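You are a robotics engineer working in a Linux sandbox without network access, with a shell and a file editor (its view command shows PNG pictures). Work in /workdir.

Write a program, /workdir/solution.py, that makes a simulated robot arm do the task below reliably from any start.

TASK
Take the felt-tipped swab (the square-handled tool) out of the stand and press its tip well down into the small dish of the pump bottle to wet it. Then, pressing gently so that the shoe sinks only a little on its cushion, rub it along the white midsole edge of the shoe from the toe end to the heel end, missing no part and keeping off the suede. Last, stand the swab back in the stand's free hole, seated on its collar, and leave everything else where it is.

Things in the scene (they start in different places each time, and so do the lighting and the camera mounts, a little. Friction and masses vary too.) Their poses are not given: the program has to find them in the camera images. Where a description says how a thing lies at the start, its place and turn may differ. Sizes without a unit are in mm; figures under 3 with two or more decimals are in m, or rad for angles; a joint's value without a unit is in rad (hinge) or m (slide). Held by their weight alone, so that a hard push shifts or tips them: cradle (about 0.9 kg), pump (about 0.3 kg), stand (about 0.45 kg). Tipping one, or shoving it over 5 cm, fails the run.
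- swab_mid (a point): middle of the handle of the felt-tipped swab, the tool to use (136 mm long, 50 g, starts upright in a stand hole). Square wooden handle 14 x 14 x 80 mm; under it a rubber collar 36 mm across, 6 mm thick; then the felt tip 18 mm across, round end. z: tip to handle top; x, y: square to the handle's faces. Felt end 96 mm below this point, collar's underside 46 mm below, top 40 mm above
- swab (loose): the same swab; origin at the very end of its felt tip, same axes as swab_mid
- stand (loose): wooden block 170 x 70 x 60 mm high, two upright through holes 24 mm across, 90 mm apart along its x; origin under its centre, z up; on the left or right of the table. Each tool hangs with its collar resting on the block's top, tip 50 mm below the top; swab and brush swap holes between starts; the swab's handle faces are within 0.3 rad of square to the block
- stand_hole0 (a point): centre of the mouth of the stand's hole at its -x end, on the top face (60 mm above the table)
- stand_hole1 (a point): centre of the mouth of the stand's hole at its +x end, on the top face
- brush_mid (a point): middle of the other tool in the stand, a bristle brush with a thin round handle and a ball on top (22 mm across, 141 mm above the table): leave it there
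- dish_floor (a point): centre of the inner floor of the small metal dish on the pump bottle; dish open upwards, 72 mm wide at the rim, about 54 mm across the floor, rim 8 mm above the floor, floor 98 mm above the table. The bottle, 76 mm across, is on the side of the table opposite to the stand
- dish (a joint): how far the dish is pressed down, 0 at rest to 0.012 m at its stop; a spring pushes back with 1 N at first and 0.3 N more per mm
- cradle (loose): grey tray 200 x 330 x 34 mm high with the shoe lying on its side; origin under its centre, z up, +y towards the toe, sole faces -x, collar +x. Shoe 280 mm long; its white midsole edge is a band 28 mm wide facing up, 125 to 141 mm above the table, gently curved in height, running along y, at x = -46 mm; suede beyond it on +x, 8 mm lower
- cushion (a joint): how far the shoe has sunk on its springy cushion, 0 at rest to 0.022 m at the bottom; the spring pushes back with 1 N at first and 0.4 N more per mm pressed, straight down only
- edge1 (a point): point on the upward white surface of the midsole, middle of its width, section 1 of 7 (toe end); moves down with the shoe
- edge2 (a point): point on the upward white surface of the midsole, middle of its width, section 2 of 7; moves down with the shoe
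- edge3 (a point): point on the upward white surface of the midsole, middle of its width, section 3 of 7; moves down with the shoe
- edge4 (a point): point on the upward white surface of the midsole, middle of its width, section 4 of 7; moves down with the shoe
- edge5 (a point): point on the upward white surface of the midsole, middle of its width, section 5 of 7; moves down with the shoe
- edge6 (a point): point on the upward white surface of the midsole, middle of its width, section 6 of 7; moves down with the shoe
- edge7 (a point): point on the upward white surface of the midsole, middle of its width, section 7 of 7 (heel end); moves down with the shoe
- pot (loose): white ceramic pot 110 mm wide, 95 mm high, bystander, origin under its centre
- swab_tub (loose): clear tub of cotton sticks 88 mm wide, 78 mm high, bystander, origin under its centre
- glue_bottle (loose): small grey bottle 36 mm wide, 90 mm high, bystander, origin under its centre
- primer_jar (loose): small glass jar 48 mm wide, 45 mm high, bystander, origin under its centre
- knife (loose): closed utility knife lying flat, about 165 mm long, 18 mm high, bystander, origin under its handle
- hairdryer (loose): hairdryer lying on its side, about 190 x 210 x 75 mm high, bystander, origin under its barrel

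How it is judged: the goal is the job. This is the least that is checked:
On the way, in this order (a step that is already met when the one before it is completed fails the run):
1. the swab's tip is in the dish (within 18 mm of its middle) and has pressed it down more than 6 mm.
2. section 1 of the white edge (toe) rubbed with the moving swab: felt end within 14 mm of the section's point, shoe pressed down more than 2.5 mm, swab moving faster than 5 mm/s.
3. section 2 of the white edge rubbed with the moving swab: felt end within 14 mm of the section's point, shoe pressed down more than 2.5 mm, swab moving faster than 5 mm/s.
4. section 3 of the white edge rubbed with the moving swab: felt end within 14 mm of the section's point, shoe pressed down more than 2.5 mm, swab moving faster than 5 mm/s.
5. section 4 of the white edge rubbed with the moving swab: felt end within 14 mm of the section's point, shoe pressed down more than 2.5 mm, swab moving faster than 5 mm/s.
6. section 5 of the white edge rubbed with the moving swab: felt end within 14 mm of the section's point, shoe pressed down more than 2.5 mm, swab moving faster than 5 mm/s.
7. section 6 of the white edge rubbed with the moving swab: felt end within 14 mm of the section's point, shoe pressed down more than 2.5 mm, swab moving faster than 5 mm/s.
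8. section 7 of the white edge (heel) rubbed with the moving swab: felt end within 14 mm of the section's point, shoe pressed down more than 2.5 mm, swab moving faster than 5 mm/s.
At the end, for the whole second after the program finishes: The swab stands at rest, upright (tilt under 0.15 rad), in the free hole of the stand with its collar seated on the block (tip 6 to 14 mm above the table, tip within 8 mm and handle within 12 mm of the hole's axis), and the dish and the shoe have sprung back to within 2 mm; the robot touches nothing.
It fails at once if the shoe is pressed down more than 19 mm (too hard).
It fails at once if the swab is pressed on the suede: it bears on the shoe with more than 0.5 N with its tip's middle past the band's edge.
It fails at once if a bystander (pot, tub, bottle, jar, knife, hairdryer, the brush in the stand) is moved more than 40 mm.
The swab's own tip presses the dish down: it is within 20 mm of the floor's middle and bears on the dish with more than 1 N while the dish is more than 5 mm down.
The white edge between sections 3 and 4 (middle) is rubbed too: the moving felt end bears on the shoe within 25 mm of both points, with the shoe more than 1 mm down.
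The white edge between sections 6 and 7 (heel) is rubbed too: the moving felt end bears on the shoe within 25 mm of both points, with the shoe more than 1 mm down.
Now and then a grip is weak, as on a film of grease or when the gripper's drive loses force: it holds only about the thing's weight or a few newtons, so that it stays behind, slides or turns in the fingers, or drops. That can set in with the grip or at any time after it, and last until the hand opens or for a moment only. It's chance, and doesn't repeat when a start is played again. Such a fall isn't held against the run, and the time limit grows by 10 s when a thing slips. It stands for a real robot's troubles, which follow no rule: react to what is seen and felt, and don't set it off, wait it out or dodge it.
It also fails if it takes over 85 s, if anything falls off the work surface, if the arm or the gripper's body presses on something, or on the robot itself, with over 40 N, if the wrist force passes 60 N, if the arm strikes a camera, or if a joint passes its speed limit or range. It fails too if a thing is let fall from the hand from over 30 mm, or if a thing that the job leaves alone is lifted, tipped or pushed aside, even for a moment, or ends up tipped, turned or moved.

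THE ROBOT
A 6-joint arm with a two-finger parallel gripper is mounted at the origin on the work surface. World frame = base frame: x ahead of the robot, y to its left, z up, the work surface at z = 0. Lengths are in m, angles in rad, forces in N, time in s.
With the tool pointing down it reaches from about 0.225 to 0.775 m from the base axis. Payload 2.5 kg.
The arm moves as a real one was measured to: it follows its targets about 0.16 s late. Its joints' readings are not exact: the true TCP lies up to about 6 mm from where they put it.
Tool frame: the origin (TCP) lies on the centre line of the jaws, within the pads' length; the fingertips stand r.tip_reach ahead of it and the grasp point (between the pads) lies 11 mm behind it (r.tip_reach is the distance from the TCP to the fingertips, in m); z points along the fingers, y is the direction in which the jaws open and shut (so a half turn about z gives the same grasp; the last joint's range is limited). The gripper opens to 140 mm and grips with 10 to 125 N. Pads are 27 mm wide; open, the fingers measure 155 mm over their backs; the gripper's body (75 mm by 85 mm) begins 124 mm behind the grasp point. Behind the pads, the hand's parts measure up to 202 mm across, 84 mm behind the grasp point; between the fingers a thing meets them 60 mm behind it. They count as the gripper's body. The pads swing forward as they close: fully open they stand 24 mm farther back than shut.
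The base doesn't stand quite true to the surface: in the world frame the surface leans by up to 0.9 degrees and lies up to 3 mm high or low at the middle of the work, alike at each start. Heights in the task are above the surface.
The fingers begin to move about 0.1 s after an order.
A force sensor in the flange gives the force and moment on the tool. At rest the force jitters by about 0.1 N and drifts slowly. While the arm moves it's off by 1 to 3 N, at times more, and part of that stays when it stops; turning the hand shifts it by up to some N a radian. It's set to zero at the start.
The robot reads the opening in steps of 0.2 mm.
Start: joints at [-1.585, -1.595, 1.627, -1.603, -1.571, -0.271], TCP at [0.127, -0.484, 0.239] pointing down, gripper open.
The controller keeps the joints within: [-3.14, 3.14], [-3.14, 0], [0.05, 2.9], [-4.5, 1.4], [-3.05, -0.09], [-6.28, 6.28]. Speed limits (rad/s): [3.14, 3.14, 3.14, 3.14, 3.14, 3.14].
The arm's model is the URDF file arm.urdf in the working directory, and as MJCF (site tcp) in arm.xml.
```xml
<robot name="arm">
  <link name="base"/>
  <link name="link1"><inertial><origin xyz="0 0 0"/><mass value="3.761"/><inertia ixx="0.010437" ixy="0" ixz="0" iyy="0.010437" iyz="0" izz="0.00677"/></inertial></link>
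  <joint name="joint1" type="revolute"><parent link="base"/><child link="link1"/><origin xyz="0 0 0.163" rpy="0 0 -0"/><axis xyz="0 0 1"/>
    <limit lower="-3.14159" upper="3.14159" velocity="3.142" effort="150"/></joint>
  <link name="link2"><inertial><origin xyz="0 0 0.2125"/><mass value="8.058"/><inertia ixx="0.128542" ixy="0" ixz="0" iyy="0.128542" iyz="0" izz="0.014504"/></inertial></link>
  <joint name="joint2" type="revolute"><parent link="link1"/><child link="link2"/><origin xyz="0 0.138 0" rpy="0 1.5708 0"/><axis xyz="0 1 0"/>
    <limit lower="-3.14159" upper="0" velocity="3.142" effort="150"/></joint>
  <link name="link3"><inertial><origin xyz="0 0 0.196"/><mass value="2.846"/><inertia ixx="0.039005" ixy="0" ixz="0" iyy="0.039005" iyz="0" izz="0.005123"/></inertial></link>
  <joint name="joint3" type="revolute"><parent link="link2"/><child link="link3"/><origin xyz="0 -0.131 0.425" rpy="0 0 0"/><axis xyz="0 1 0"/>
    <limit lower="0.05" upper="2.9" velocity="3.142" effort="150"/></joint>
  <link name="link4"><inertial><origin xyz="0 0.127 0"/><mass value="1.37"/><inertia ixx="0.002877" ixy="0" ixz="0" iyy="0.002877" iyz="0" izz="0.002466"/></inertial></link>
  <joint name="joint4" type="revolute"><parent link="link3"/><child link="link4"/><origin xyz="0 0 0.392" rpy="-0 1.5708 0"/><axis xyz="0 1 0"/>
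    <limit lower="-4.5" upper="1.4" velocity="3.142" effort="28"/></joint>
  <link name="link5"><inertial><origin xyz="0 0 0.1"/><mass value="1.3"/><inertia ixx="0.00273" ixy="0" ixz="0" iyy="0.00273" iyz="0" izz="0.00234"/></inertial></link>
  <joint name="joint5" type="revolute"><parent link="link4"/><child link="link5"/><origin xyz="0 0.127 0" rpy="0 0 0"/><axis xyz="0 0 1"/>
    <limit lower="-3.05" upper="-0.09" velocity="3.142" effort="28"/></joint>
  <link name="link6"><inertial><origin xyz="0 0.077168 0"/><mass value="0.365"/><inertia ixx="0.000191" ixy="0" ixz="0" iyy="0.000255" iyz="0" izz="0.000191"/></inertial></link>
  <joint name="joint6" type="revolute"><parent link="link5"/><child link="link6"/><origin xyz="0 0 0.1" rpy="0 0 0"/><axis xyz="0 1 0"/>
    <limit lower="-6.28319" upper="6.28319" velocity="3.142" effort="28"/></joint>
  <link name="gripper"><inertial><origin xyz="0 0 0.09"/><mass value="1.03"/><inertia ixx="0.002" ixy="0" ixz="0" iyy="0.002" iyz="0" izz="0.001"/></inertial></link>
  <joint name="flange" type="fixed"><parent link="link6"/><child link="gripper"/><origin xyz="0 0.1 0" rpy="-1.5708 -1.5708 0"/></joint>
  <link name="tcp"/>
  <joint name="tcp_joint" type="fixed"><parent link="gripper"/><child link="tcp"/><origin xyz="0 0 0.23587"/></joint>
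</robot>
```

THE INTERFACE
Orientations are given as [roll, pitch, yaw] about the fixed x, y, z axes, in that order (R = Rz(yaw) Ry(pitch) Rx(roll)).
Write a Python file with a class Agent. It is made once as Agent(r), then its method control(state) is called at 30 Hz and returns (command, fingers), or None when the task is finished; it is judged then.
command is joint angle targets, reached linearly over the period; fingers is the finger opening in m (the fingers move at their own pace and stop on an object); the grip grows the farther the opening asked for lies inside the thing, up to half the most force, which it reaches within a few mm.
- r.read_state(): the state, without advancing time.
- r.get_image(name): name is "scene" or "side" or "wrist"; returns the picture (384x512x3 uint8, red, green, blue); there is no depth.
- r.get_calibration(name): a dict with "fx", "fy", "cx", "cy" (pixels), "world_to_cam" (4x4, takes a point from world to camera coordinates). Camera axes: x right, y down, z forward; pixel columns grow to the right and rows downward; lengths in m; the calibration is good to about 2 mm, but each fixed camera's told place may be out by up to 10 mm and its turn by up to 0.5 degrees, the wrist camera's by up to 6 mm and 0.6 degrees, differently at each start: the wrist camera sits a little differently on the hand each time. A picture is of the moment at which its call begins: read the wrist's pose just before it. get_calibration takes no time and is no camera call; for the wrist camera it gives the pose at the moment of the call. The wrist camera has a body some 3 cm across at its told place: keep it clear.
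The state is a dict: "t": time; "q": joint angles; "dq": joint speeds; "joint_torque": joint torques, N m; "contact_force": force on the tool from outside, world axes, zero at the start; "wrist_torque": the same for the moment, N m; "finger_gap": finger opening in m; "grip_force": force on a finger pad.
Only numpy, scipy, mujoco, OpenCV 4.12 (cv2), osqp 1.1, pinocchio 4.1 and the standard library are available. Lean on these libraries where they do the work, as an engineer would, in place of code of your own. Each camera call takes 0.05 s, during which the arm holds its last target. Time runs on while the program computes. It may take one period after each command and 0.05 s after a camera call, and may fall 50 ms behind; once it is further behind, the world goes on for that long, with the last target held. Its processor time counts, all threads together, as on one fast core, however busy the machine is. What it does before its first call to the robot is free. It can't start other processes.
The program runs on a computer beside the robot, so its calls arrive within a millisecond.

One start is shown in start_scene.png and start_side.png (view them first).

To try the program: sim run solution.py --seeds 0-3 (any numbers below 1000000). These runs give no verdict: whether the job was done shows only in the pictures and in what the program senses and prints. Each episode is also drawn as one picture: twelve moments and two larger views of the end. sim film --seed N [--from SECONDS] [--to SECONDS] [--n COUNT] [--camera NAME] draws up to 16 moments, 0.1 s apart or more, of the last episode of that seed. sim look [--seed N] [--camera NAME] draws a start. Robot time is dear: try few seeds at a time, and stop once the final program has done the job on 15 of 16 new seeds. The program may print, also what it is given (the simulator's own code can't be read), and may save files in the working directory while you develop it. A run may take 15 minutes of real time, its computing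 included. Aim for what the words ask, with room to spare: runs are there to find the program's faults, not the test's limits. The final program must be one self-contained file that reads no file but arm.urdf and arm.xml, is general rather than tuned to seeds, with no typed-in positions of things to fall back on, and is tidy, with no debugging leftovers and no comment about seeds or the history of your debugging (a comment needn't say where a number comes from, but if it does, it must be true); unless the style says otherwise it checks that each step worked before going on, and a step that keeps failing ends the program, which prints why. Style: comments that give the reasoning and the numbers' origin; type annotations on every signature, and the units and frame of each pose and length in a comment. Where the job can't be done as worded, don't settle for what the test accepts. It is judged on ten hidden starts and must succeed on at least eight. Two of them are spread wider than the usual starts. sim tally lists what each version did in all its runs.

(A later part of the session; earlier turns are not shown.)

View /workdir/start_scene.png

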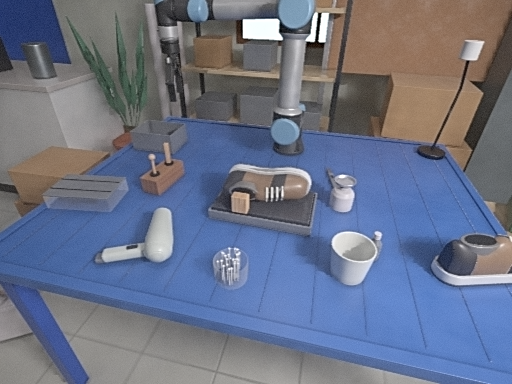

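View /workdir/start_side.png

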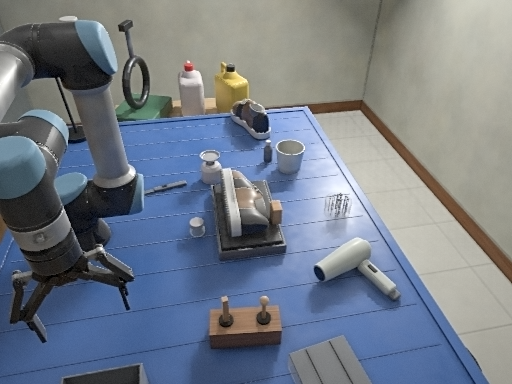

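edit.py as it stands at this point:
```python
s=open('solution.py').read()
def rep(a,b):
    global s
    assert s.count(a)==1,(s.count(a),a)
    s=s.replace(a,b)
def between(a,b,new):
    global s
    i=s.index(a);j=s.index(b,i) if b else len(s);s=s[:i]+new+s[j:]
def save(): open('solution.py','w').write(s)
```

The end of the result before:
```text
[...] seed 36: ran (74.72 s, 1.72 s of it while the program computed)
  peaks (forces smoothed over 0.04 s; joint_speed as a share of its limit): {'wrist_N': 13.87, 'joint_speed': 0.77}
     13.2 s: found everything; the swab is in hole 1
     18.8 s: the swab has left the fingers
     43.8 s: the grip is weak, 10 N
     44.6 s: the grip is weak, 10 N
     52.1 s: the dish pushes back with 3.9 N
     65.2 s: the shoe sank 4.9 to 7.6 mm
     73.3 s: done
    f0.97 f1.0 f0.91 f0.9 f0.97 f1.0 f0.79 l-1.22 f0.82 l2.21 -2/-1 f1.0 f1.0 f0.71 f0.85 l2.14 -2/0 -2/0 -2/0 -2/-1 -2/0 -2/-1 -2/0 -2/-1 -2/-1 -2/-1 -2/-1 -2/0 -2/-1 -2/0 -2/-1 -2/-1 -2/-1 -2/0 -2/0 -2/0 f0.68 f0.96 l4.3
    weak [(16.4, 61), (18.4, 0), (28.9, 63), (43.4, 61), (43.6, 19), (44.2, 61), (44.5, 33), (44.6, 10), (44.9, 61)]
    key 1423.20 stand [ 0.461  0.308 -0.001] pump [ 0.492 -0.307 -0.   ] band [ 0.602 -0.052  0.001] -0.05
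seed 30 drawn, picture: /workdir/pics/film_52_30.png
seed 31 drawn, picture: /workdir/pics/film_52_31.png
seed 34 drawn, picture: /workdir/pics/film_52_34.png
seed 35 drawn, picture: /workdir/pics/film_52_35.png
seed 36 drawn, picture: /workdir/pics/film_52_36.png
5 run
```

```bash
cd /workdir; python -c "
import pickle,cv2,numpy as np
R=[]
for k in ('1415.83','1431.13','1421.39'):
  S,L,D=pickle.load(open(f'd/x_{k}.pkl','rb'));W=[s for s in S[10:] if s['held'] is None and s['name']=='wrist']
  R.append(np.hstack([s['im'] for s in W[:2]]+[S[-2]['im'],S[-1]['im']]))
cv2.imwrite('m.png',np.vstack(R)[...,::-1])"; sim film --seed 31 --from 31 --to 41 --n 12 --camera wrist
```

View /workdir/m.png

View /workdir/pics/part_5_31.png

```text
picture: /workdir/pics/part_5_31.png
```

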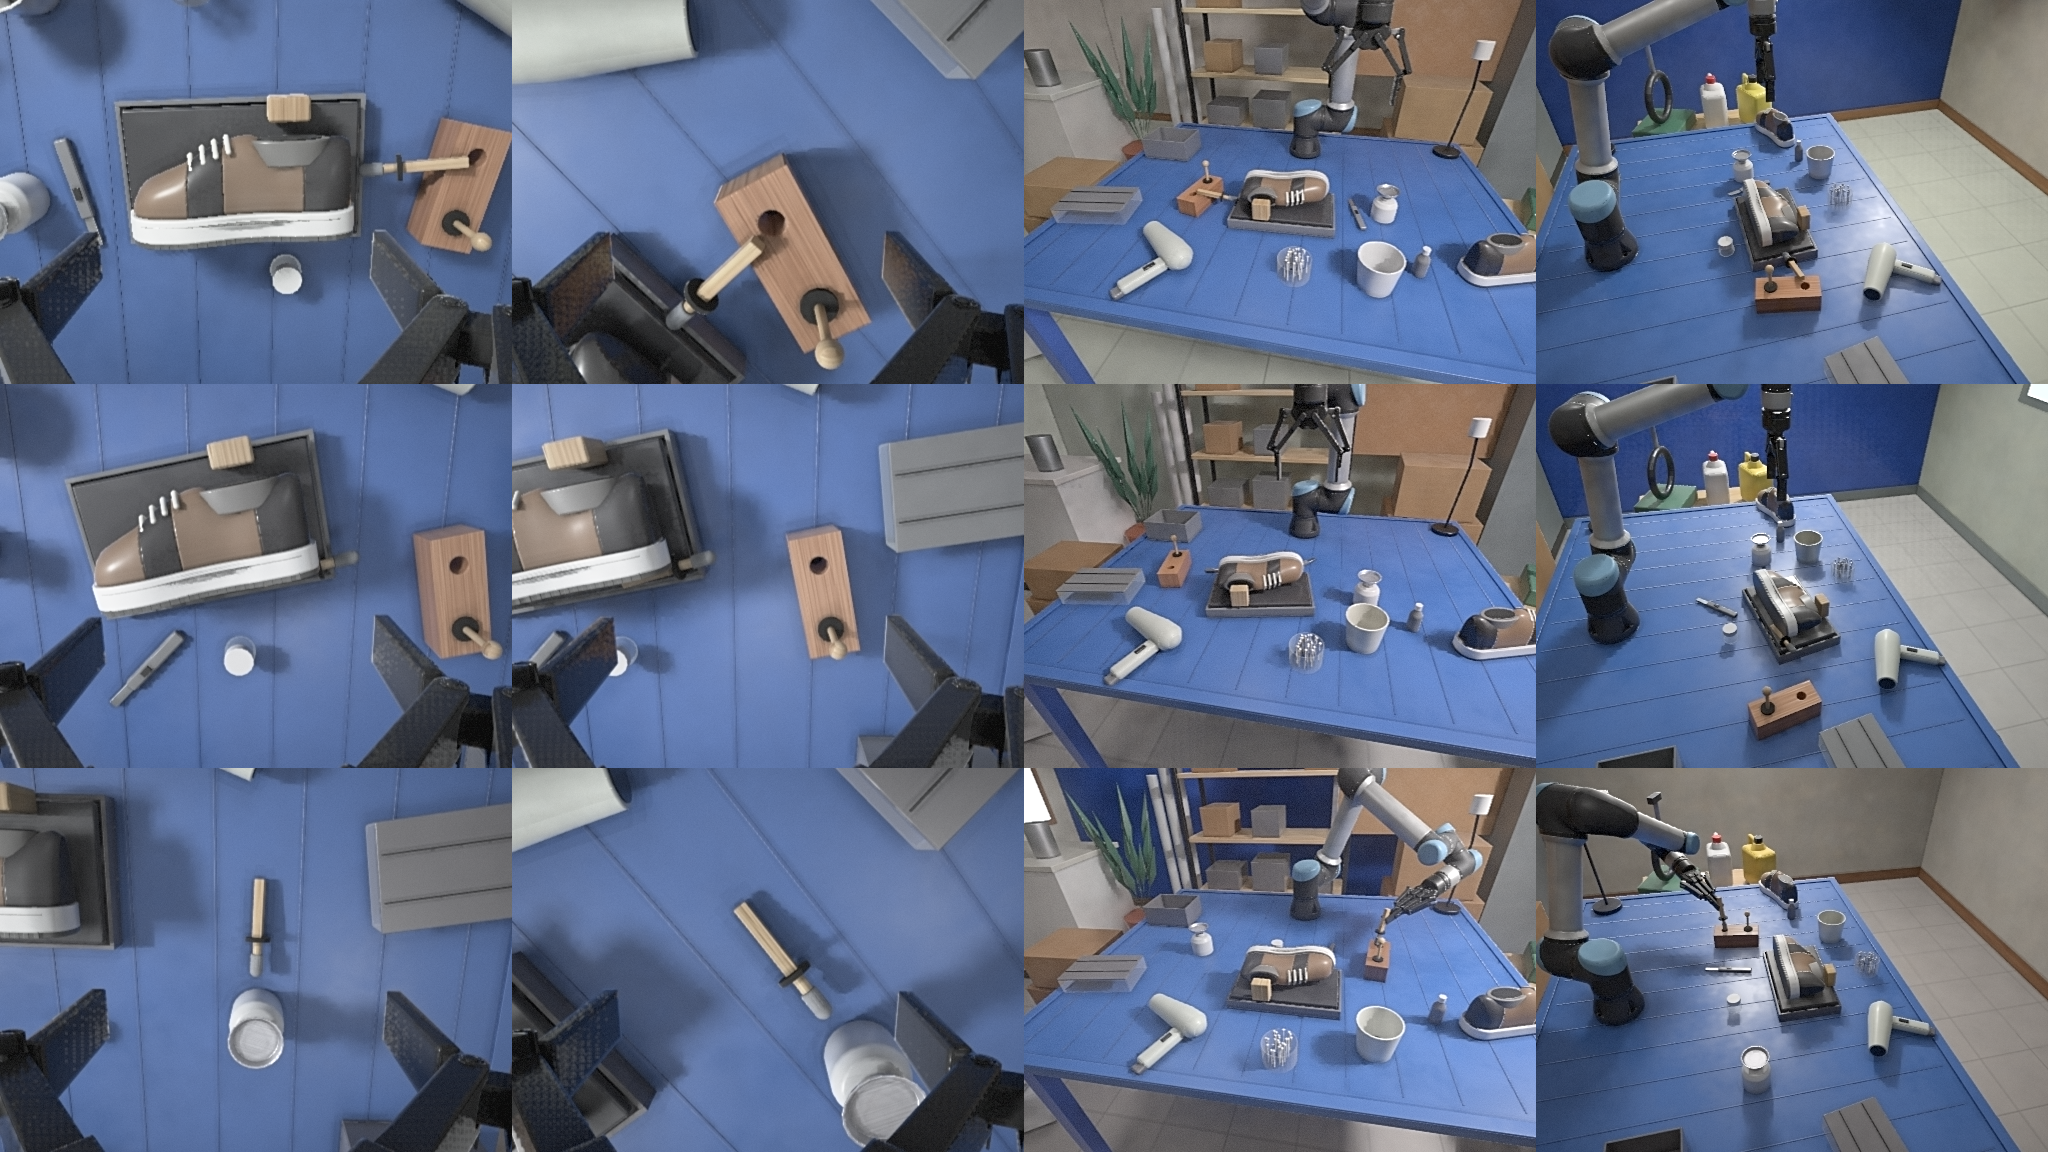

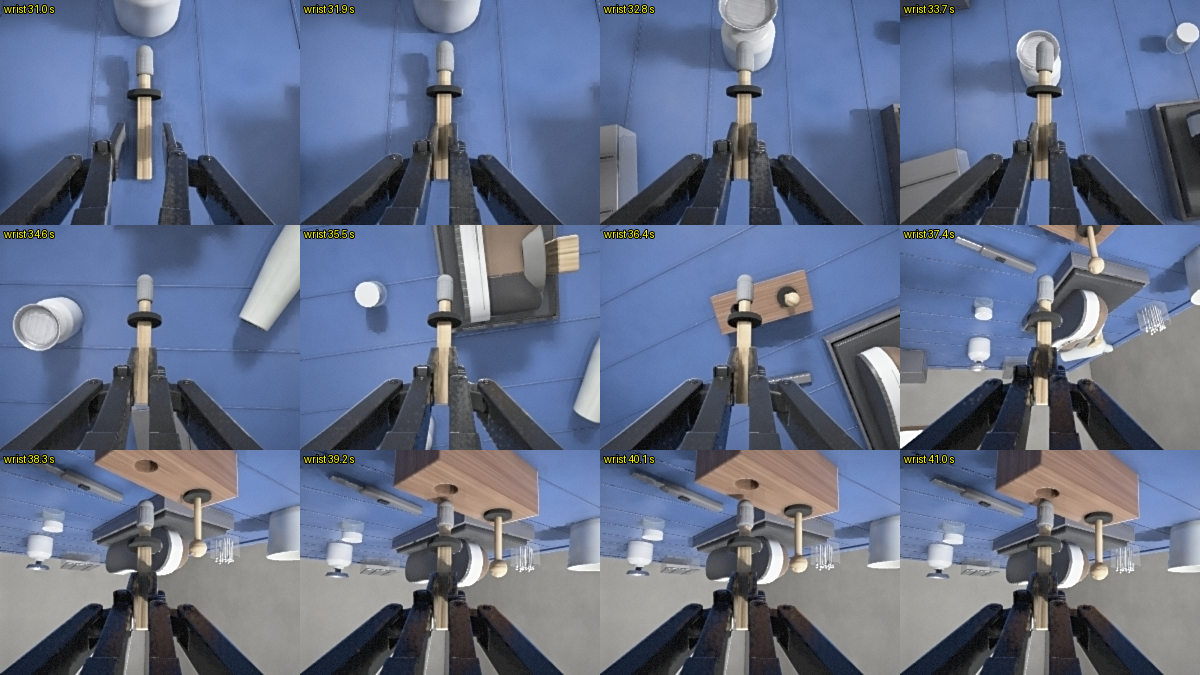

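```bash
cd /workdir; wc -l solution.py; awk 'length>100{print FILENAME": "FNR}' solution.py; sed -n 1,100p solution.py; echo ......; sed -n '/^class Agent/,$p' solution.py
```

```text
1018 solution.py
"""Wet a swab in the pump's dish, rub it along a shoe's midsole and stand it back.

The things are found roughly by template matching in overhead views, then exactly by
fitting their outlines in wrist close-ups. Turning the hand above the stand calibrates
the wrist camera's mount. Heights are found by touch. The wrist camera also watches the
swab between the fingers, so that a slip is noticed and the grip renewed.

Units are m, rad, N and s, and px in pictures. A pose is a 4x4 matrix, in the world frame
unless a comment says otherwise. "World" is as the joint readings put it: each thing is
measured from just above where it is worked on, so the readings' error mostly cancels.
Sizes of things come from the task description unless marked as measured.
"""
from collections import deque
from collections.abc import Callable, Generator, Sequence
from dataclasses import dataclass
from typing import Any

import cv2
import numpy as np
import pinocchio as pin
from scipy.interpolate import PchipInterpolator
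from scipy.ndimage import map_coordinates
from scipy.optimize import least_squares

Array = np.ndarray
Steps = Generator[None, None, Any]  # a piece of behaviour; yields once per control period

cv2.setNumThreads(1)  # processor time is charged for all threads together

DT = 1 / 30  # s, control period
SETTLE = 0.35  # s, about twice the arm's lag of 0.16 s

# Swab frame (m): origin at the felt's end, z up the handle.
SWAB_LENGTH = 0.136
COLLAR_BOTTOM, COLLAR_TOP = 0.050, 0.056
COLLAR_RADIUS, HANDLE_HALF, FELT_RADIUS = 0.018, 0.007, 0.009
SLIP_PIVOT = COLLAR_TOP + 0.030  # about the middle of the pads' contact
SWAB_MIDDLE = 0.096  # of the handle
# Lying, the swab rests on its collar's rim and its handle's end: its slope (rad), and the
# height (m) of the handle's middle.
LYING_SLOPE = (COLLAR_RADIUS - HANDLE_HALF) / (SWAB_LENGTH - COLLAR_TOP)
LYING_HEIGHT = (COLLAR_RADIUS + HANDLE_HALF) / 2

# Stand frame (m): origin under the block's centre.
STAND_HALF = (0.085, 0.035)
STAND_TOP = 0.060
HOLE_X = (-0.045, 0.045)
SEATED_TIP = STAND_TOP - COLLAR_BOTTOM
TOOLS_HEIGHT = STAND_TOP + COLLAR_TOP - COLLAR_BOTTOM  # of the collars' tops
BALL_RADIUS, BALL_HEIGHT = 0.011, 0.130  # the brush's knob and the height of its centre

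# Pump frame (m): origin under the dish's middle.
DISH_RADIUS, DISH_RIM, DISH_FLOOR, DISH_TRAVEL = 0.036, 0.106, 0.098, 0.012

# Band frame (m): origin on the table under the white band's middle, +y to the toe, +x to
# the suede. The height along y is the shoe's shape, measured by triangulating wrist views
# and shifted to span the stated 125 to 141 mm.
BAND_HALF_WIDTH, BAND_HALF_LENGTH = 0.014, 0.140
BAND_HEIGHT = PchipInterpolator(
    np.array([-135, -125, -115, -105, -85, -65, -45, -25, -5,
              15, 35, 55, 75, 95, 105, 115, 125, 135]) / 1000,
    np.array([105, 121, 125, 128, 129.3, 128.3, 126, 125.7, 127,
              130.3, 135.5, 139.7, 141, 139.5, 137.3, 133, 125.7, 105]) / 1000)
CUSHION_PRELOAD, CUSHION_RATE = 1.0, 400.0  # N, N/m
RUB_SPEED = 0.035  # m/s
# The stroke: place along the band (m) and how far the shoe is sunk there (m). 7 mm is well
# over the 2.5 mm that counts as rubbing and far from the 19 mm that is too hard. Beyond
# 121 mm the band rolls down round the toe and heel. Climbing the toe's slope under load
# drags the cradle along, so the slope is first rubbed downhill and then climbed lightly.
STROKE = np.array([(0.103, 0.007), (0.121, 0.007), (0.121, 0.0015), (0.111, 0.0015),
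                   (0.104, 0.007), (-0.121, 0.007)])

CARRY_HEIGHT = 0.175  # m, of the felt's end; the shoe and the brush stand 141 mm high
# m, from the TCP down to a thing in a close-up. The camera's axis crosses the tool's near
# there, and one distance for all things lets one calibration hold for all of them.
LOOK_DISTANCE = 0.130
OVERVIEW_X, OVERVIEW_Z = 0.53, 0.38  # m, of the TCP: the camera sees from 0.2 to 0.7 m ahead
OPEN, STRADDLE, SHUT = 0.140, 0.028, 0.0  # m; STRADDLE clears the handle but not the collar
PAD_HALF_WIDTH = 0.0135  # m
FIRM_GRIP = 40.0  # N on a pad; a sound grip measures 61 N
MAX_ATTEMPTS = 3


class Failure(Exception):
    """The job can't go on; the message says why."""


class Slipped(Exception):
    """The swab is still held, but has slid or turned in the fingers."""


class Lost(Exception):
    """The fingers have closed on nothing."""


# ---------------------------------------------------------------------------- geometry

def pose(position: Sequence[float] = (0, 0, 0), roll: float = 0.0, pitch: float = 0.0,
         yaw: float = 0.0) -> Array:
    """Pose from a position (m) and angles (rad) about the fixed x, y, z axes."""
......
class Agent:
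    """Runs the job as a generator that sets `joints` and `fingers` once per period."""

    def __init__(self, r: Any) -> None:
        self.arm = Arm()
        self.robot = r
        self.state = r.read_state()
        self.joints = np.array(self.state["q"])  # rad, target
        self.fingers = OPEN  # m, target
        self.lifts: deque[float] = deque(maxlen=30)  # N, the latest upward force readings
        self.mount = np.eye(4)  # told wrist camera frame to the true one
        self.stand = self.pump = self.band = np.eye(4)  # poses, world; set by the survey
        self.hole = 0  # index of the swab's hole
        self.seat = np.eye(4)  # the swab's pose (world) when it hangs in its hole
        # The swab's pose in the tool frame: as gripped, with the fingertips 1 mm above the
        # collar, and as last seen (None while it isn't held).
        self.grasp = pose((0, 0, r.tip_reach + 0.001 + COLLAR_TOP), roll=np.pi)
        self.held: Array | None = None
        self.slip = (0.0, 0.0)  # m, rad: the slide and turn that `held` allows for
        self.steps = self.run()

    def control(self, state: dict[str, Any]) -> tuple[Array, float] | None:
        """Joint targets (rad) and finger opening (m) for the next period; None at the end."""
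        self.state = state
        self.lifts.append(state["contact_force"][2])
        try:
            next(self.steps)
        except StopIteration:
            return None
        except Failure as failure:
            print(f"Stopped at {state['t']:.1f} s: {failure}")
            return None
        return self.joints, self.fingers

    def report(self, text: str) -> None:
        """Print a line with the time."""
        print(f"{self.state['t']:5.1f} s: {text}")

    # ------------------------------------------------------------------ moving and sensing

    def tick(self) -> Steps:
        """Let one period pass, watching that the swab is still between the fingers."""
        yield
        if self.held is not None and self.state["finger_gap"] < HANDLE_HALF:
            self.held = None
            raise Lost

    def wait(self, duration: float) -> Steps:
        """Hold still for `duration` s."""
        for _ in range(round(duration / DT)):
            yield from self.tick()

    def move(self, target: Array, speed: float = 0.6) -> Steps:
        """Move the TCP straight to a pose (world) with a peak `speed` in m/s."""
        for self.joints in self.arm.line(self.joints, target, speed):
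            yield from self.tick()

    def aim(self, target: Array) -> Steps:
        """Command a TCP pose (world), close to the last one, for one period."""
        self.joints = self.arm.inverse(target, self.joints)
        yield from self.tick()

    def commanded(self) -> Array:
        """The TCP pose (world) last asked for."""
        return self.arm.forward(self.joints)

    def measured(self) -> Array:
        """The TCP pose (world) by the joints' readings."""
        return self.arm.forward(np.array(self.state["q"]))

    def holding_at(self, tip: Sequence[float], yaw: float) -> Array:
        """TCP pose that holds the swab upright, turned by yaw (rad), its end at `tip` (m)."""
        return pose(tip, yaw=yaw) @ np.linalg.inv(self.held)

    def tip(self) -> Array:
        """Where the felt's end is (world, m)."""
        return (self.measured() @ self.held)[:3, 3]

    def rise(self) -> Steps:
        """Lift the swab straight up to the carrying height, unless it's there."""
        climb = CARRY_HEIGHT - (self.commanded() @ self.held)[2, 3]
        if climb > 0.002:
            yield from self.move(pose((0, 0, climb)) @ self.commanded(), 0.35)

    def carry(self, tip: Sequence[float], yaw: float) -> Steps:
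        """Take the swab over everything and down, upright, to `tip` (world, m) at yaw (rad)."""
        yield from self.rise()
        yield from self.move(self.holding_at((*tip[:2], CARRY_HEIGHT), yaw), 0.55)
        self.check_grip()
        yield from self.move(self.holding_at(tip, yaw), 0.3)

    def resting_force(self) -> Steps:
        """Come to rest and return the upward force (N). Its zero wanders, so differences count."""
        yield from self.wait(SETTLE)
        return float(np.mean(list(self.lifts)[-4:]))

    def descend(self, depth: float, speed: float, limit: float) -> Steps:
        """Go down by up to `depth` (m) at `speed` (m/s); return whether force stopped it.

        The upward force has to pass `limit` (N) twice running, since it is noisy in motion.
        The target then falls back to where the lagging arm is, so that it pushes no further.
        """
        start = self.commanded()
        for travel in np.linspace(0, depth, int(np.ceil(depth / speed / DT)) + 1)[1:]:
            yield from self.aim(pose((0, 0, -travel)) @ start)
            if min(self.lifts[-1], self.lifts[-2]) > limit:
                yield from self.aim(pose((0, 0, self.measured()[2, 3] - start[2, 3])) @ start)
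                return True
        return False

    def set_fingers(self, opening: float) -> Steps:
        """Move the empty fingers to an opening (m) and wait until they are there."""
        self.fingers = opening
        for _ in range(round(2.0 / DT)):  # the full stroke takes under a second
            if abs(self.state["finger_gap"] - opening) < 0.004:
                return
            yield from self.tick()
        raise Failure("the fingers are blocked")

    def snap(self, camera: str = "wrist") -> View:
        """Take a picture."""
        calibration = self.robot.get_calibration(camera)
        return View(self.robot.get_image(camera), calibration, camera == "wrist")

    def look_from(self, target: Array) -> Steps:
        """Move the TCP to a pose (world), settle and return the wrist camera's view."""
        yield from self.move(target, 0.8)
        yield from self.wait(SETTLE)
        return self.snap()

    def look_at(self, thing: Array, height: float, turn: float = 0.0) -> Steps:
        """Return a close-up of a thing's (world pose) top at `height` (m), turned by `turn`."""
        position = (*thing[:2, 3], height + LOOK_DISTANCE)
        return (yield from self.look_from(hand_down(position, yaw_of(thing) + turn)))

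    def observe_swab(self) -> bool:
        """Update the swab's pose in the hand from a picture; return whether it has moved."""
        tcp = self.arm.forward(np.array(self.robot.read_state()["q"]))
        slide, turn = measure_slip(self.snap(), self.mount, tcp @ self.grasp)
        # Smaller changes are within the measurement's error, and guarded moves absorb them.
        if abs(slide - self.slip[0]) < 0.006 and abs(turn - self.slip[1]) < 0.06:
            return False
        self.report(f"the swab has slid {slide * 1000:.0f} mm and turned {turn:.2f} rad")
        self.slip = slide, turn
        self.held = (self.grasp @ pose((0, 0, SLIP_PIVOT), pitch=turn)
                     @ pose((0, 0, -SLIP_PIVOT - slide)))
        return True

    def grip_is_firm(self) -> bool:
        """Whether the fingers' drive gives its force."""
        return self.state["grip_force"] > FIRM_GRIP

    def check_grip(self) -> None:
        """Raise Slipped if the swab has moved, unless only a little and the grip holds again."""
        if self.observe_swab():
            if self.slip[0] > 0.02 or abs(self.slip[1]) > 0.1 or not self.grip_is_firm():
                raise Slipped

    # ------------------------------------------------------------------ finding the things

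    def confirm(self, name: str, guesses: list[Array], height: float,
                outline: Callable[[Array], list[Outline]], turn: float = 0.0) -> Steps:
        """Look at the guesses (world poses) until an outline fits; return that view and pose."""
        for guess in guesses:
            view = yield from self.look_at(guess, height, turn)
            fit = fit_outline([view], outline, guess, self.mount)
            if fit.good:
                return view, fit.pose
            self.report(f"no {name} at {np.round(guess[:2, 3], 2)} (support {fit.support:.2f})")
        raise Failure(f"the {name} was not found")

    def survey(self) -> Steps:
        """Find the pump, the band, the stand and the swab, and calibrate the wrist camera."""
        views = [self.snap("scene"), self.snap("side")]
        for y in (-0.3, 0.0, 0.3):  # m; three views cover the work area
            views.append((yield from self.look_from(hand_down((OVERVIEW_X, y, OVERVIEW_Z), 0))))
        stands = match(views, STAND_TEMPLATE, np.arange(-np.pi / 2, np.pi / 2, 0.1))
        bands = match(views, BAND_TEMPLATE, np.arange(-np.pi, np.pi, 0.1))
        pumps = match(views, PUMP_TEMPLATE, np.zeros(1))
        pumps.sort(key=lambda pump: pump[1, 3] * stands[0][1, 3] > 0)  # the far side first

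        pump_view, pump = yield from self.confirm("pump", pumps, DISH_RIM, dish_outline)
        band_view, band = yield from self.confirm("shoe", bands, 0.135, band_outline)
        # Turning the hand swings the mount's error round the tool's axis while the stand
        # stays put, so three turns tell the two apart. They start on the nearer side.
        turn = -np.copysign(2.6, yaw_of(stands[0]))  # rad
        view, stand = yield from self.confirm("stand", stands, TOOLS_HEIGHT, stand_outline, turn)
        views = [view, (yield from self.look_at(stand, TOOLS_HEIGHT, turn / 2)),
                 (yield from self.look_at(stand, TOOLS_HEIGHT))]
        fit = fit_outline(views, stand_outline, stand, self.mount, STAND_PLAY, calibrate=True)
        pump_fit = fit_outline([pump_view], dish_outline, pump, fit.mount)
        band_fit = fit_outline([band_view], band_outline, band, fit.mount)
        if not (fit.good and pump_fit.good and band_fit.good):
            raise Failure("the close-ups don't agree on the wrist camera's mount")
        self.mount, self.stand, self.pump, self.band = (
            fit.mount, fit.pose, pump_fit.pose, band_fit.pose)

        seats, leads = zip(*(swab_in_hole(views, fit, hole) for hole in (0, 1)))
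        self.hole = int(np.argmax(leads))
        if leads[self.hole] < 0:
            raise Failure("neither tool in the stand has a square handle")
        self.seat = seats[self.hole]
        self.report(f"found everything; the swab is in hole {self.hole}")

    def swab_is_seated(self) -> Steps:
        """Look from above whether the swab hangs in its hole, and refresh the poses."""
        self.fingers = OPEN / 3  # out of the camera's way, and still clear of the brush
        above = (*self.seat[:2, 3], TOOLS_HEIGHT + LOOK_DISTANCE)
        hand = self.commanded()
        if hand[2, 3] < above[2]:
            yield from self.move(pose((0, 0, above[2] - hand[2, 3])) @ hand, 0.4)
        view = yield from self.look_from(hand_down(above, yaw_of(self.seat)))
        stand = fit_outline([view], stand_outline, self.stand, self.mount)
        if stand.support < 0.45:  # less than usual is asked, as the fingers hide part of it
            raise Failure("the stand is no longer where it was")
        self.stand = stand.pose
        if not hole_is_covered(view, stand, self.hole):
            return False
        self.seat, _ = swab_in_hole([view], stand, self.hole)
        return True

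    def correct_heights(self, error: float) -> None:
        """Raise the camera, and all it has seen, by the `error` (m) that a touch has shown.

        Turning the hand can't reveal how far along the tool the camera sits.
        """
        world_to_cam = np.array(self.robot.get_calibration("wrist")["world_to_cam"])
        self.mount = pose(world_to_cam[:3, :3] @ (0, 0, -error)) @ self.mount
        self.stand, self.seat, self.band = (
            pose((0, 0, error)) @ thing for thing in (self.stand, self.seat, self.band))

    # ------------------------------------------------------------------ the steps of the job

    def close_hand(self) -> Steps:
        """Grip the handle, anew if the grip feels weak."""
        for _ in range(MAX_ATTEMPTS):
            yield from self.set_fingers(STRADDLE)
            self.fingers = SHUT
            yield from self.wait(0.6)
            if self.grip_is_firm():
                return
            self.report(f"the grip is weak, {self.state['grip_force']:.0f} N")
        raise Failure("the fingers get no firm grip on the swab")

    def take_swab(self) -> Steps:
        """Grip the handle right above the collar and draw the swab out of the stand.

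        Held so, the collar bears on the fingertips when the felt is pressed, and the swab
        has the handle's whole length to slide before it could fall.
        """
        self.fingers = STRADDLE
        grip = hand_down(transform(self.seat, (0, 0, self.grasp[2, 3])), yaw_of(self.seat))
        yield from self.move(pose((0, 0, 0.11)) @ grip)
        yield from self.set_fingers(STRADDLE)
        yield from self.move(pose((0, 0, 0.008)) @ grip, 0.35)
        zero = yield from self.resting_force()
        if not (yield from self.descend(0.018, 0.009, zero + 2.5)):
            raise Failure("the fingertips did not meet the swab's collar")
        grip = pose((0, 0, 0.001)) @ self.commanded()
        self.correct_heights((grip @ self.grasp)[2, 3] - self.seat[2, 3])
        yield from self.aim(grip)
        yield from self.close_hand()
        self.held, self.slip = self.grasp, (0.0, 0.0)
        yield from self.rise()
        self.check_grip()
        if not self.grip_is_firm():  # cheap to mend while the swab is still over its hole
            raise Slipped

    def wet_swab(self) -> Steps:
        """Press the dish down to its stop; return whether its spring was felt."""
        clearance = 0.012  # m; one close-up gives the height to some 5 mm
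        floor = transform(self.pump, (0, 0, DISH_FLOOR))
        yield from self.carry(floor + (0, 0, clearance), yaw_of(self.band))
        zero = yield from self.resting_force()
        # The spring gives 4.6 N at most, so 6 N is the stop.
        depth = 2 * clearance + DISH_TRAVEL + self.slip[0]  # a slid swab may be pushed back
        stopped = yield from self.descend(depth, 0.013, zero + 6)
        # 2 mm back from the stop the spring still gives 4 N; anything rigid would give none.
        yield from self.move(pose((0, 0, 0.002)) @ self.commanded(), 0.1)
        force = (yield from self.resting_force()) - zero
        self.report(f"the dish pushes back with {force:.1f} N")
        return stopped and force > 2.5

    def rub_band(self) -> Steps:
        """Rub from toe to heel; return whether the shoe was pressed down all the way."""
        def surface(y: float) -> Array:
            """The felt's end (world, m) when its round tip rests on the band at y (m)."""
            reach = np.linspace(-0.8, 0.8, 17) * FELT_RADIUS
            height = np.max(BAND_HEIGHT(y + reach) + np.sqrt(FELT_RADIUS ** 2 - reach ** 2))
            return transform(self.band, (0, y, height - FELT_RADIUS))

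        def sink_at(force: float) -> float:
            """How far (m) a force reading (N) says the shoe has sunk."""
            return (force - zero - CUSHION_PRELOAD) / CUSHION_RATE

        # The jaws lie along the band, so the pads' faces take the drag, not their friction.
        yaw, clearance = yaw_of(self.band), 0.010
        landing, first_sink = STROKE[0]
        yield from self.carry(surface(landing) + (0, 0, clearance), yaw)
        zero = yield from self.resting_force()
        press = CUSHION_PRELOAD + CUSHION_RATE * first_sink
        if not (yield from self.descend(2 * clearance + first_sink, 0.014, zero + press)):
            return False
        # m; how much higher the band lies than the camera said.
        touched = sink_at((yield from self.resting_force())) + self.tip()[2] - surface(landing)[2]

        # The known shape sets the height. The force, noisy in motion, only trims it slowly
        # and by 4 mm at most, so that a false reading can't lift the felt off or crush the shoe.
        lengths = np.r_[0, np.cumsum(np.linalg.norm(np.diff(STROKE, axis=0), axis=1))]
        trim, felt = 0.0, []
        for count, travelled in enumerate(np.arange(0, lengths[-1], RUB_SPEED * DT)):
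            y, wanted = (np.interp(travelled, lengths, column) for column in STROKE.T)
            if abs(y) < 0.1:  # on the end slopes the contact chatters
                felt.append(sink_at(np.median(list(self.lifts)[-5:])))
                trim = np.clip(trim + 0.8 * DT * (felt[-1] - wanted), -0.004, 0.004)
            yield from self.aim(self.holding_at(surface(y) + (0, 0, touched + trim - wanted), yaw))
            if count % 15 == 14 and self.observe_swab():
                raise Slipped
        yield from self.wait(0.2)  # the arm catches up
        stretches = [part.mean() for part in np.array_split(np.array(felt), 10)]
        self.report(f"the shoe sank {min(stretches) * 1000:.1f} to {max(stretches) * 1000:.1f} mm")
        return min(stretches) > 0.003

    def insert_swab(self, yaw: float) -> Steps:
        """From above the stand, lower the swab at `yaw` (rad) onto its collar and let go."""
        centre = transform(self.stand, (HOLE_X[self.hole], 0, STAND_TOP))  # world, m
        axis, mouth, seated = centre[:2], centre[2], centre[2] - COLLAR_BOTTOM
        for _ in range(MAX_ATTEMPTS + 1):
            yield from self.move(self.holding_at((*axis, mouth + 0.008), yaw), 0.3)
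            zero = yield from self.resting_force()
            free = np.array(self.state["contact_force"][:2])
            # Slowly past the mouth, briskly down the hole, slowly again onto the collar.
            for height, speed in ((mouth - 0.010, 0.02), (seated + 0.007, 0.035),
                                  (seated - 0.008, 0.009)):
                depth = (self.commanded() @ self.held)[2, 3] - height
                if (yield from self.descend(depth, speed, zero + 4)):
                    break
            push = self.state["contact_force"][:2] - free
            yield from self.wait(0.15)
            if self.tip()[2] < seated + 0.02:  # far enough in to slide home by itself
                self.held = None
                yield from self.set_fingers(STRADDLE)
                yield from self.wait(0.2)
                return
            self.report("the swab missed the hole")
            yield from self.move(self.holding_at((*axis, mouth + 0.008), yaw), 0.3)
            axis += 0.003 * push / np.linalg.norm(push)  # the rim pushes the round felt inwards
        raise Failure("the swab would not go into its hole")

    def return_swab(self) -> Steps:
        """Carry the swab back and stand it in its hole, allowing for any slip."""
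        above, yaw = (*self.seat[:2, 3], CARRY_HEIGHT), yaw_of(self.seat)
        yield from self.rise()
        self.observe_swab()
        yield from self.rise()  # further, if the swab now hangs lower
        yield from self.move(self.holding_at(above, yaw), 0.55)
        if self.observe_swab():
            # Wood behind the handle can mislead; over the block's near end there is none.
            near_end = transform(self.stand, (-STAND_HALF[0], 0, CARRY_HEIGHT))
            yield from self.rise()
            yield from self.move(self.holding_at(near_end, yaw))
            self.observe_swab()
            yield from self.move(self.holding_at(above, yaw))
        yield from self.insert_swab(yaw)

    def find_fallen_swab(self, near: Array) -> Steps:
        """Return the pose (world) of the swab lying on the table, lost at `near` (world, m)."""
        self.fingers = OPEN
        lying = (pose((0, 0, LYING_HEIGHT), pitch=np.pi / 2 + LYING_SLOPE)
                 @ pose((0, 0, -SWAB_MIDDLE), yaw=np.pi))

        def locate(views: list[View]) -> Fit:
            """The best fit of a lying swab to the views."""
            spot = match(views, FALLEN_TEMPLATE, np.arange(-np.pi, np.pi, 0.12))[0]
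            return fit_outline(views, fallen_outline, spot @ lying, self.mount, FALLEN_PLAY)

        for y in np.clip(near[1] + np.array([0, -0.2, 0.2]), -0.36, 0.36):  # m, within reach
            fit = locate([(yield from self.look_from(hand_down((OVERVIEW_X, y, OVERVIEW_Z), 0)))])
            if fit.good:
                above = (*transform(fit.pose, (0, 0, SWAB_MIDDLE))[:2], 0.19)
                # Two views show its height and slope.
                fit = locate([(yield from self.look_from(hand_down(above, -0.7))),
                              (yield from self.look_from(hand_down(above, 0.7)))])
                if fit.good:
                    return fit.pose
        raise Failure("the swab has fallen, and doesn't lie free on the table")

    def recover_swab(self, near: Array) -> Steps:
        """Pick up the swab lost at `near` (world, m) and stand it in its hole for a new grip.

        The quarter turn from lying to upright is shared: the hand leans 30 degrees on the
        table, where room may be short, and the other way by the rest over the stand.
        """
        swab = yield from self.find_fallen_swab(near)
        across = (pose((0, 0, self.robot.tip_reach - 0.003), roll=np.pi)
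                  @ pose(pitch=-np.radians(60) - LYING_SLOPE) @ pose((0, 0, -SWAB_MIDDLE)))
        grip = swab @ np.linalg.inv(across)
        self.fingers = STRADDLE + 0.008
        # Turns go by way of half the heading, so that the last joint doesn't wind up.
        halfway = hand_down((*grip[:2, 3], 0.24), yaw_of(grip) / 2)
        yield from self.move(halfway)
        yield from self.move(pose((0, 0, 0.16)) @ grip)
        zero = yield from self.resting_force()
        if (yield from self.descend(0.145, 0.05, zero + 5)):
            raise Failure("there is no room for the hand over the fallen swab")
        yield from self.descend(0.015, 0.02, zero + 5)
        yield from self.close_hand()
        self.held = across
        yield from self.move(pose((0, 0, 0.22)) @ grip, 0.4)

        # Lean to the table's side and towards the base, away from the shoe and the brush.
        yaw = np.sign(self.seat[1, 3]) * np.radians(125)
        above = self.holding_at((*self.seat[:2, 3], CARRY_HEIGHT), yaw)
        yield from self.move(halfway)
        yield from self.move(hand_down(above[:3, 3], yaw / 2))
        yield from self.move(above)
        yield from self.insert_swab(yaw)

    def work(self, todo: list[tuple[str, Callable[[], Steps]]]) -> Steps:
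        """With one grip, do and strike off what can be done of `todo`; put the swab back."""
        try:
            yield from self.take_swab()
            while todo:
                name, step = todo[0]
                if not ((yield from step()) or (yield from step())):
                    yield from self.return_swab()
                    raise Failure(f"could not {name} in two tries")
                todo.pop(0)
        except Slipped:
            self.report("taking the swab back for a fresh grip")
        yield from self.return_swab()

    def run(self) -> Steps:
        """The whole job. Every mishap is led back to the swab hanging in its hole."""
        yield from self.survey()
        todo = [("wet the swab", self.wet_swab), ("rub the band", self.rub_band)]
        seated, released = True, self.seat[:3, 3]
        for _ in range(2 * MAX_ATTEMPTS):
            try:
                yield from self.work(todo) if seated else self.recover_swab(released)
            except Lost:
                self.report("the swab has left the fingers")
            released = self.measured()[:3, 3]
            at_stand = np.linalg.norm(released[:2] - self.seat[:2, 3]) < 0.1
            seated = at_stand and (yield from self.swab_is_seated())
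            if seated and not todo:
                self.report("done")
                return
        raise Failure("the swab keeps slipping")
```

```bash
cd /workdir; python - <<'E'
from edit import *
rep('''swab between the fingers, so that a slip is noticed and the grip renewed.
''','''swab between the fingers, so that a slip is noticed and the grip renewed; a swab that has
fallen on free table is picked up again.
''')
rep('''Sizes of things come from the task description unless marked as measured.
''','''Sizes of things come from the task description unless marked as measured. Speeds,
clearances and the weights in the picture scores were chosen by hand.
''')
rep('''        for self.joints in self.arm.line(self.joints, target, speed):
''','''        for joints in self.arm.line(self.joints, target, speed):
            self.joints = joints
''')
rep("deque(maxlen=30)","deque(maxlen=5)")
rep("np.median(list(self.lifts)[-5:])","np.median(self.lifts)")
rep("np.mean(list(self.lifts)[-4:])","np.mean(list(self.lifts)[1:])")
rep("# m; one close-up gives the height to some 5 mm","# m; the floor's height is known to some 5 mm")
rep('''        # The spring gives 4.6 N at most, so 6 N is the stop.
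        depth = 2 * clearance + DISH_TRAVEL + self.slip[0]  # a slid swab may be pushed back
''','''        depth = 2 * clearance + DISH_TRAVEL + self.slip[0]  # a slid swab may be pushed back
        # The spring gives 4.6 N at most, so 6 N is the stop.
''')
rep("stopped and force > 2.5","stopped and force > 2")
between('''        if self.observe_swab():
            # Wood behind''','''        yield from self.insert_swab(yaw)''','''        if self.observe_swab() or any(self.slip):
            # Wood behind the handle can mislead, so measure afresh over the block's near end.
            near_end = transform(self.stand, (-STAND_HALF[0], 0, CARRY_HEIGHT))
            yield from self.rise()
            yield from self.move(self.holding_at(near_end, yaw))
            yield from self.wait(0.15)
            self.held, self.slip = self.grasp, (0.0, 0.0)
            self.observe_swab()
            yield from self.move(self.holding_at(above, yaw))
''')
rep('''        self.fingers = OPEN / 3  # out of the camera's way, and still clear of the brush
        above = (*self.seat[:2, 3], TOOLS_HEIGHT + LOOK_DISTANCE)
        hand = self.commanded()
        if hand[2, 3] < above[2]:
            yield from self.move(pose((0, 0, above[2] - hand[2, 3])) @ hand, 0.4)
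''','''        above = (*self.seat[:2, 3], TOOLS_HEIGHT + LOOK_DISTANCE)
''')
rep('''    def carry(self''','''    def withdraw(self) -> Steps:
        """Lift the empty hand straight up, clear of everything on the table."""
        self.fingers = OPEN / 3  # enough for the camera to see between the fingers
        climb = TOOLS_HEIGHT + LOOK_DISTANCE - self.commanded()[2, 3]
        if climb > 0:
            yield from self.move(pose((0, 0, climb)) @ self.commanded(), 0.4)

    def carry(self''')
rep('''            at_stand = np''','''            yield from self.withdraw()
            at_stand = np''')
rep('''                yield from self.work(todo) if seated else self.recover_swab(released)
''','''                if seated:
                    yield from self.work(todo)
                else:
                    yield from self.recover_swab(released)
''')
rep('''self.seat[:3, 3]
        for _ in''','''self.seat[:3, 3]  # where the hand last lost hold; world, m
        for _ in''')
rep('''        across = (pose''','''        # The swab's pose in the tool frame, its axis 3 mm behind the fingertips' middle.
        across = (pose''')
rep('''        self.fingers = STRADDLE + 0.008
''','''        self.fingers = STRADDLE + 0.008  # a lying swab is found less exactly
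''')
rep('''        lying = (pose''','''        # The swab's pose in the template's frame.
        lying = (pose''')
rep('''        zero = yield from self.resting_force()
        if not (yield from self.descend(0.018''','''        zero = yield from self.resting_force()
        # The camera gives the collar's height to some 4 mm; at 9 mm/s the touch stays light.
        if not (yield from self.descend(0.018''')
rep("yaw, clearance = yaw_of(self.band), 0.010\n","yaw, clearance = yaw_of(self.band), 0.010  # rad, m\n")
rep("        return min(stretches) > 0.003\n","        return min(stretches) > 0.003  # every 20 mm stretch, with a margin on the 2.5 mm\n")
save()
E
cat > slip.py <<'E'

class Agent(Agent):
    tl=None;cnt=0
    def control(s,st):
        o=super().control(st)
        t0,n=CASE[int(round(s.key*100))%len(CASE)]
        if o is not None and s.held is not None and s.cnt<n:
            if s.tl is None:s.tl=st['t'];print('case',t0,n)
            if st['t']-s.tl>t0:
                s.cnt+=1;return o[0],0.016
        return o
CASE=[(0.05,25),(1.9,3),(20.3,3),(7.8,4),(2.2,4)]
E
cat solution.py devtail.py slip.py | sed "s#d/r_#d/s_#" > dev.py; sim run dev.py --seeds 50-55 | grep -v -e printed -e drawn
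```

```text
seed 50: ran (64.37 s, 0.98 s of it while the program computed)
  peaks (forces smoothed over 0.04 s; joint_speed as a share of its limit): {'wrist_N': 15.31, 'joint_speed': 0.76}
     14.0 s: found everything; the swab is in hole 0
    case 1.9 3
     21.2 s: the swab has slid 58 mm and turned -0.01 rad
     21.2 s: taking the swab back for a fresh grip
     24.6 s: the swab has slid 60 mm and turned 0.00 rad
     41.4 s: the dish pushes back with 4.4 N
     54.9 s: the shoe sank 4.4 to 7.7 mm
     62.9 s: done
    f1.0 f1.0 f0.92 f0.93 f1.0 f1.0 f0.83 l1.63 f0.77 l-1.3 0/0 58/-1 58/-1 62/1 60/0 f0.95 f0.88 l2.1 2/0 2/-1 2/-1 2/-1 2/-1 2/-1 2/-1 2/-1 2/-2 2/-1 2/-2 2/-2 2/-2 2/-2 2/-1 2/-1 2/-2 2/-2 2/-1 2/0 f0.92 f0.77 l3.3
    weak [(17.6, 61), (20.1, 0), (20.2, 53), (20.2, 63), (21.1, 47), (21.1, 22), (34.1, 32), (34.1, 61)]
    key 1412.76 stand [ 0.401  0.283 -0.002] pump [ 0.382 -0.332 -0.   ] band [0.575 0.012 0.001] 0.19
seed 51: ran (60.0 s, 0.95 s of it while the program computed)
  peaks (forces smoothed over 0.04 s; joint_speed as a share of its limit): {'wrist_N': 12.48, 'joint_speed': 0.72}
     11.6 s: found everything; the swab is in hole 0
    case 1.9 3
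     18.2 s: the swab has slid 57 mm and turned 0.01 rad
     18.2 s: taking the swab back for a fresh grip
     21.7 s: the swab has slid 56 mm and turned 0.01 rad
     38.4 s: the dish pushes back with 3.7 N
     51.1 s: the shoe sank 6.1 to 7.7 mm
     58.5 s: done
    f1.0 f1.0 f0.99 f0.97 f1.0 f1.0 f0.96 l1.92 f0.99 l-1.52 0/-1 57/1 56/0 56/1 56/1 f0.94 f0.96 l2.45 0/-1 0/-1 0/-1 0/-1 0/0 0/-1 0/-1 0/-1 0/-1 0/-1 0/-1 0/-1 0/-1 0/-1 0/-1 0/-1 0/-1 0/-1 0/-1 0/-1 f0.95 f1.0 l2.67
    weak [(14.6, 61), (17.0, 0), (17.1, 58), (30.9, 61)]
    key 1401.61 stand [ 0.588 -0.279  0.004] pump [ 0.562  0.374 -0.   ] band [0.605 0.104 0.001] -0.13
seed 52: ran (74.23 s, 1.73 s of it while the program computed)
  peaks (forces smoothed over 0.04 s; joint_speed as a share of its limit): {'wrist_N': 13.13, 'joint_speed': 0.74}
     12.9 s: found everything; the swab is in hole 1
    case 2.2 4
     18.7 s: the swab has left the fingers
     51.6 s: the dish pushes back with 3.7 N
     65.0 s: the shoe sank 5.1 to 7.6 mm
     72.8 s: done
    f1.0 f1.0 f0.98 f0.96 f1.0 f1.0 f0.94 l-0.8 f0.92 l2.52 0/-2 f0.71 f0.63 f0.82 f0.92 l1.62 0/-1 0/-1 0/-1 0/-1 0/-1 0/-1 0/-1 0/-1 0/-1 0/-1 0/-1 0/-2 0/-1 0/-1 0/-1 0/-1 0/-1 0/-1 0/-1 0/-2 f0.71 f1.0 l2.7
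    weak [(15.8, 61), (18.5, 0), (28.6, 63), (44.5, 9), (44.5, 61)]
    key 1430.34 stand [ 0.464  0.292 -0.002] pump [ 0.484 -0.344 -0.   ] band [0.586 0.013 0.002] -0.22
seed 53: ran (31.49 s, 3.16 s of it while the program computed)
  peaks (forces smoothed over 0.04 s; joint_speed as a share of its limit): {'wrist_N': 13.29, 'joint_speed': 0.74}
     11.9 s: found everything; the swab is in hole 0
     15.5 s: the grip is weak, 5 N
    case 2.2 4
     18.8 s: the swab has left the fingers
    Stopped at 29.5 s: the swab has fallen, and doesn't lie free on the table
    f0.96 f1.0 f0.99 f0.97 f0.96 f1.0 f0.97 l1.47 f0.95 l-1.32 0/1 f0.64 f0.6 f0.46 f0.66 f0.6
    weak [(15.1, 61), (15.4, 44), (15.4, 14), (15.9, 61), (18.6, 0)]
    key 1439.29 stand [ 0.422 -0.196  0.   ] pump [ 0.495  0.447 -0.   ] band [ 0.563  0.124 -0.001] 0.18
seed 54: ran (74.63 s, 2.15 s of it while the program computed)
  peaks (forces smoothed over 0.04 s; joint_speed as a share of its limit): {'wrist_N': 15.5, 'joint_speed': 0.78}
     12.7 s: found everything; the swab is in hole 0
     16.0 s: the grip is weak, 19 N
    case 7.8 4
     23.9 s: the dish pushes back with 3.2 N
     24.9 s: the swab has left the fingers
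     65.8 s: the shoe sank 6.0 to 8.2 mm
     73.2 s: done
    f1.0 f1.0 f0.98 f0.98 f0.99 f1.0 f0.97 l2.8 f0.95 l-0.65 -2/0 -2/1 f0.54 f0.89 f0.87 f0.95 f0.42 l2.25 2/-2 2/-2 2/-2 2/-2 2/-2 2/-2 2/-2 2/-2 2/-2 2/-2 4/-2 2/-2 2/-2 2/-2 2/-2 2/-2 2/-2 2/-2 2/-2 f0.9 f0.96 l2.18
    weak [(15.6, 61), (15.8, 35), (15.9, 22), (16.4, 61), (24.7, 0), (36.8, 64), (51.7, 61)]
    key 1435.28 stand [ 0.431 -0.247  0.   ] pump [ 0.502  0.416 -0.   ] band [0.564 0.06  0.   ] 0.03
seed 55: ran (46.69 s, 0.99 s of it while the program computed)
  peaks (forces smoothed over 0.04 s; joint_speed as a share of its limit): {'wrist_N': 12.79, 'joint_speed': 0.72}
     11.7 s: found everything; the swab is in hole 1
    case 20.3 3
     22.8 s: the dish pushes back with 3.3 N
     35.5 s: the shoe sank 5.2 to 7.5 mm
     37.1 s: the swab has slid 23 mm and turned -0.20 rad
     38.3 s: the swab has slid 58 mm and turned -0.01 rad
     45.2 s: done
    f0.93 f1.0 f0.95 f0.96 f0.91 f1.0 f0.95 l-1.54 f0.96 l1.66 2/-2 2/0 2/0 2/0 2/0 2/0 2/0 2/0 2/0 2/0 2/0 2/0 2/0 2/0 2/0 2/0 2/-1 2/-1 2/0 23/-20 58/-1 f0.88 f1.0 l1.85
    weak [(15.5, 61), (36.3, 0), (36.4, 61)]
    key 1415.97 stand [ 0.552 -0.356  0.004] pump [ 0.519  0.266 -0.001] band [0.622 0.011 0.002] -0.12
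6 run
```

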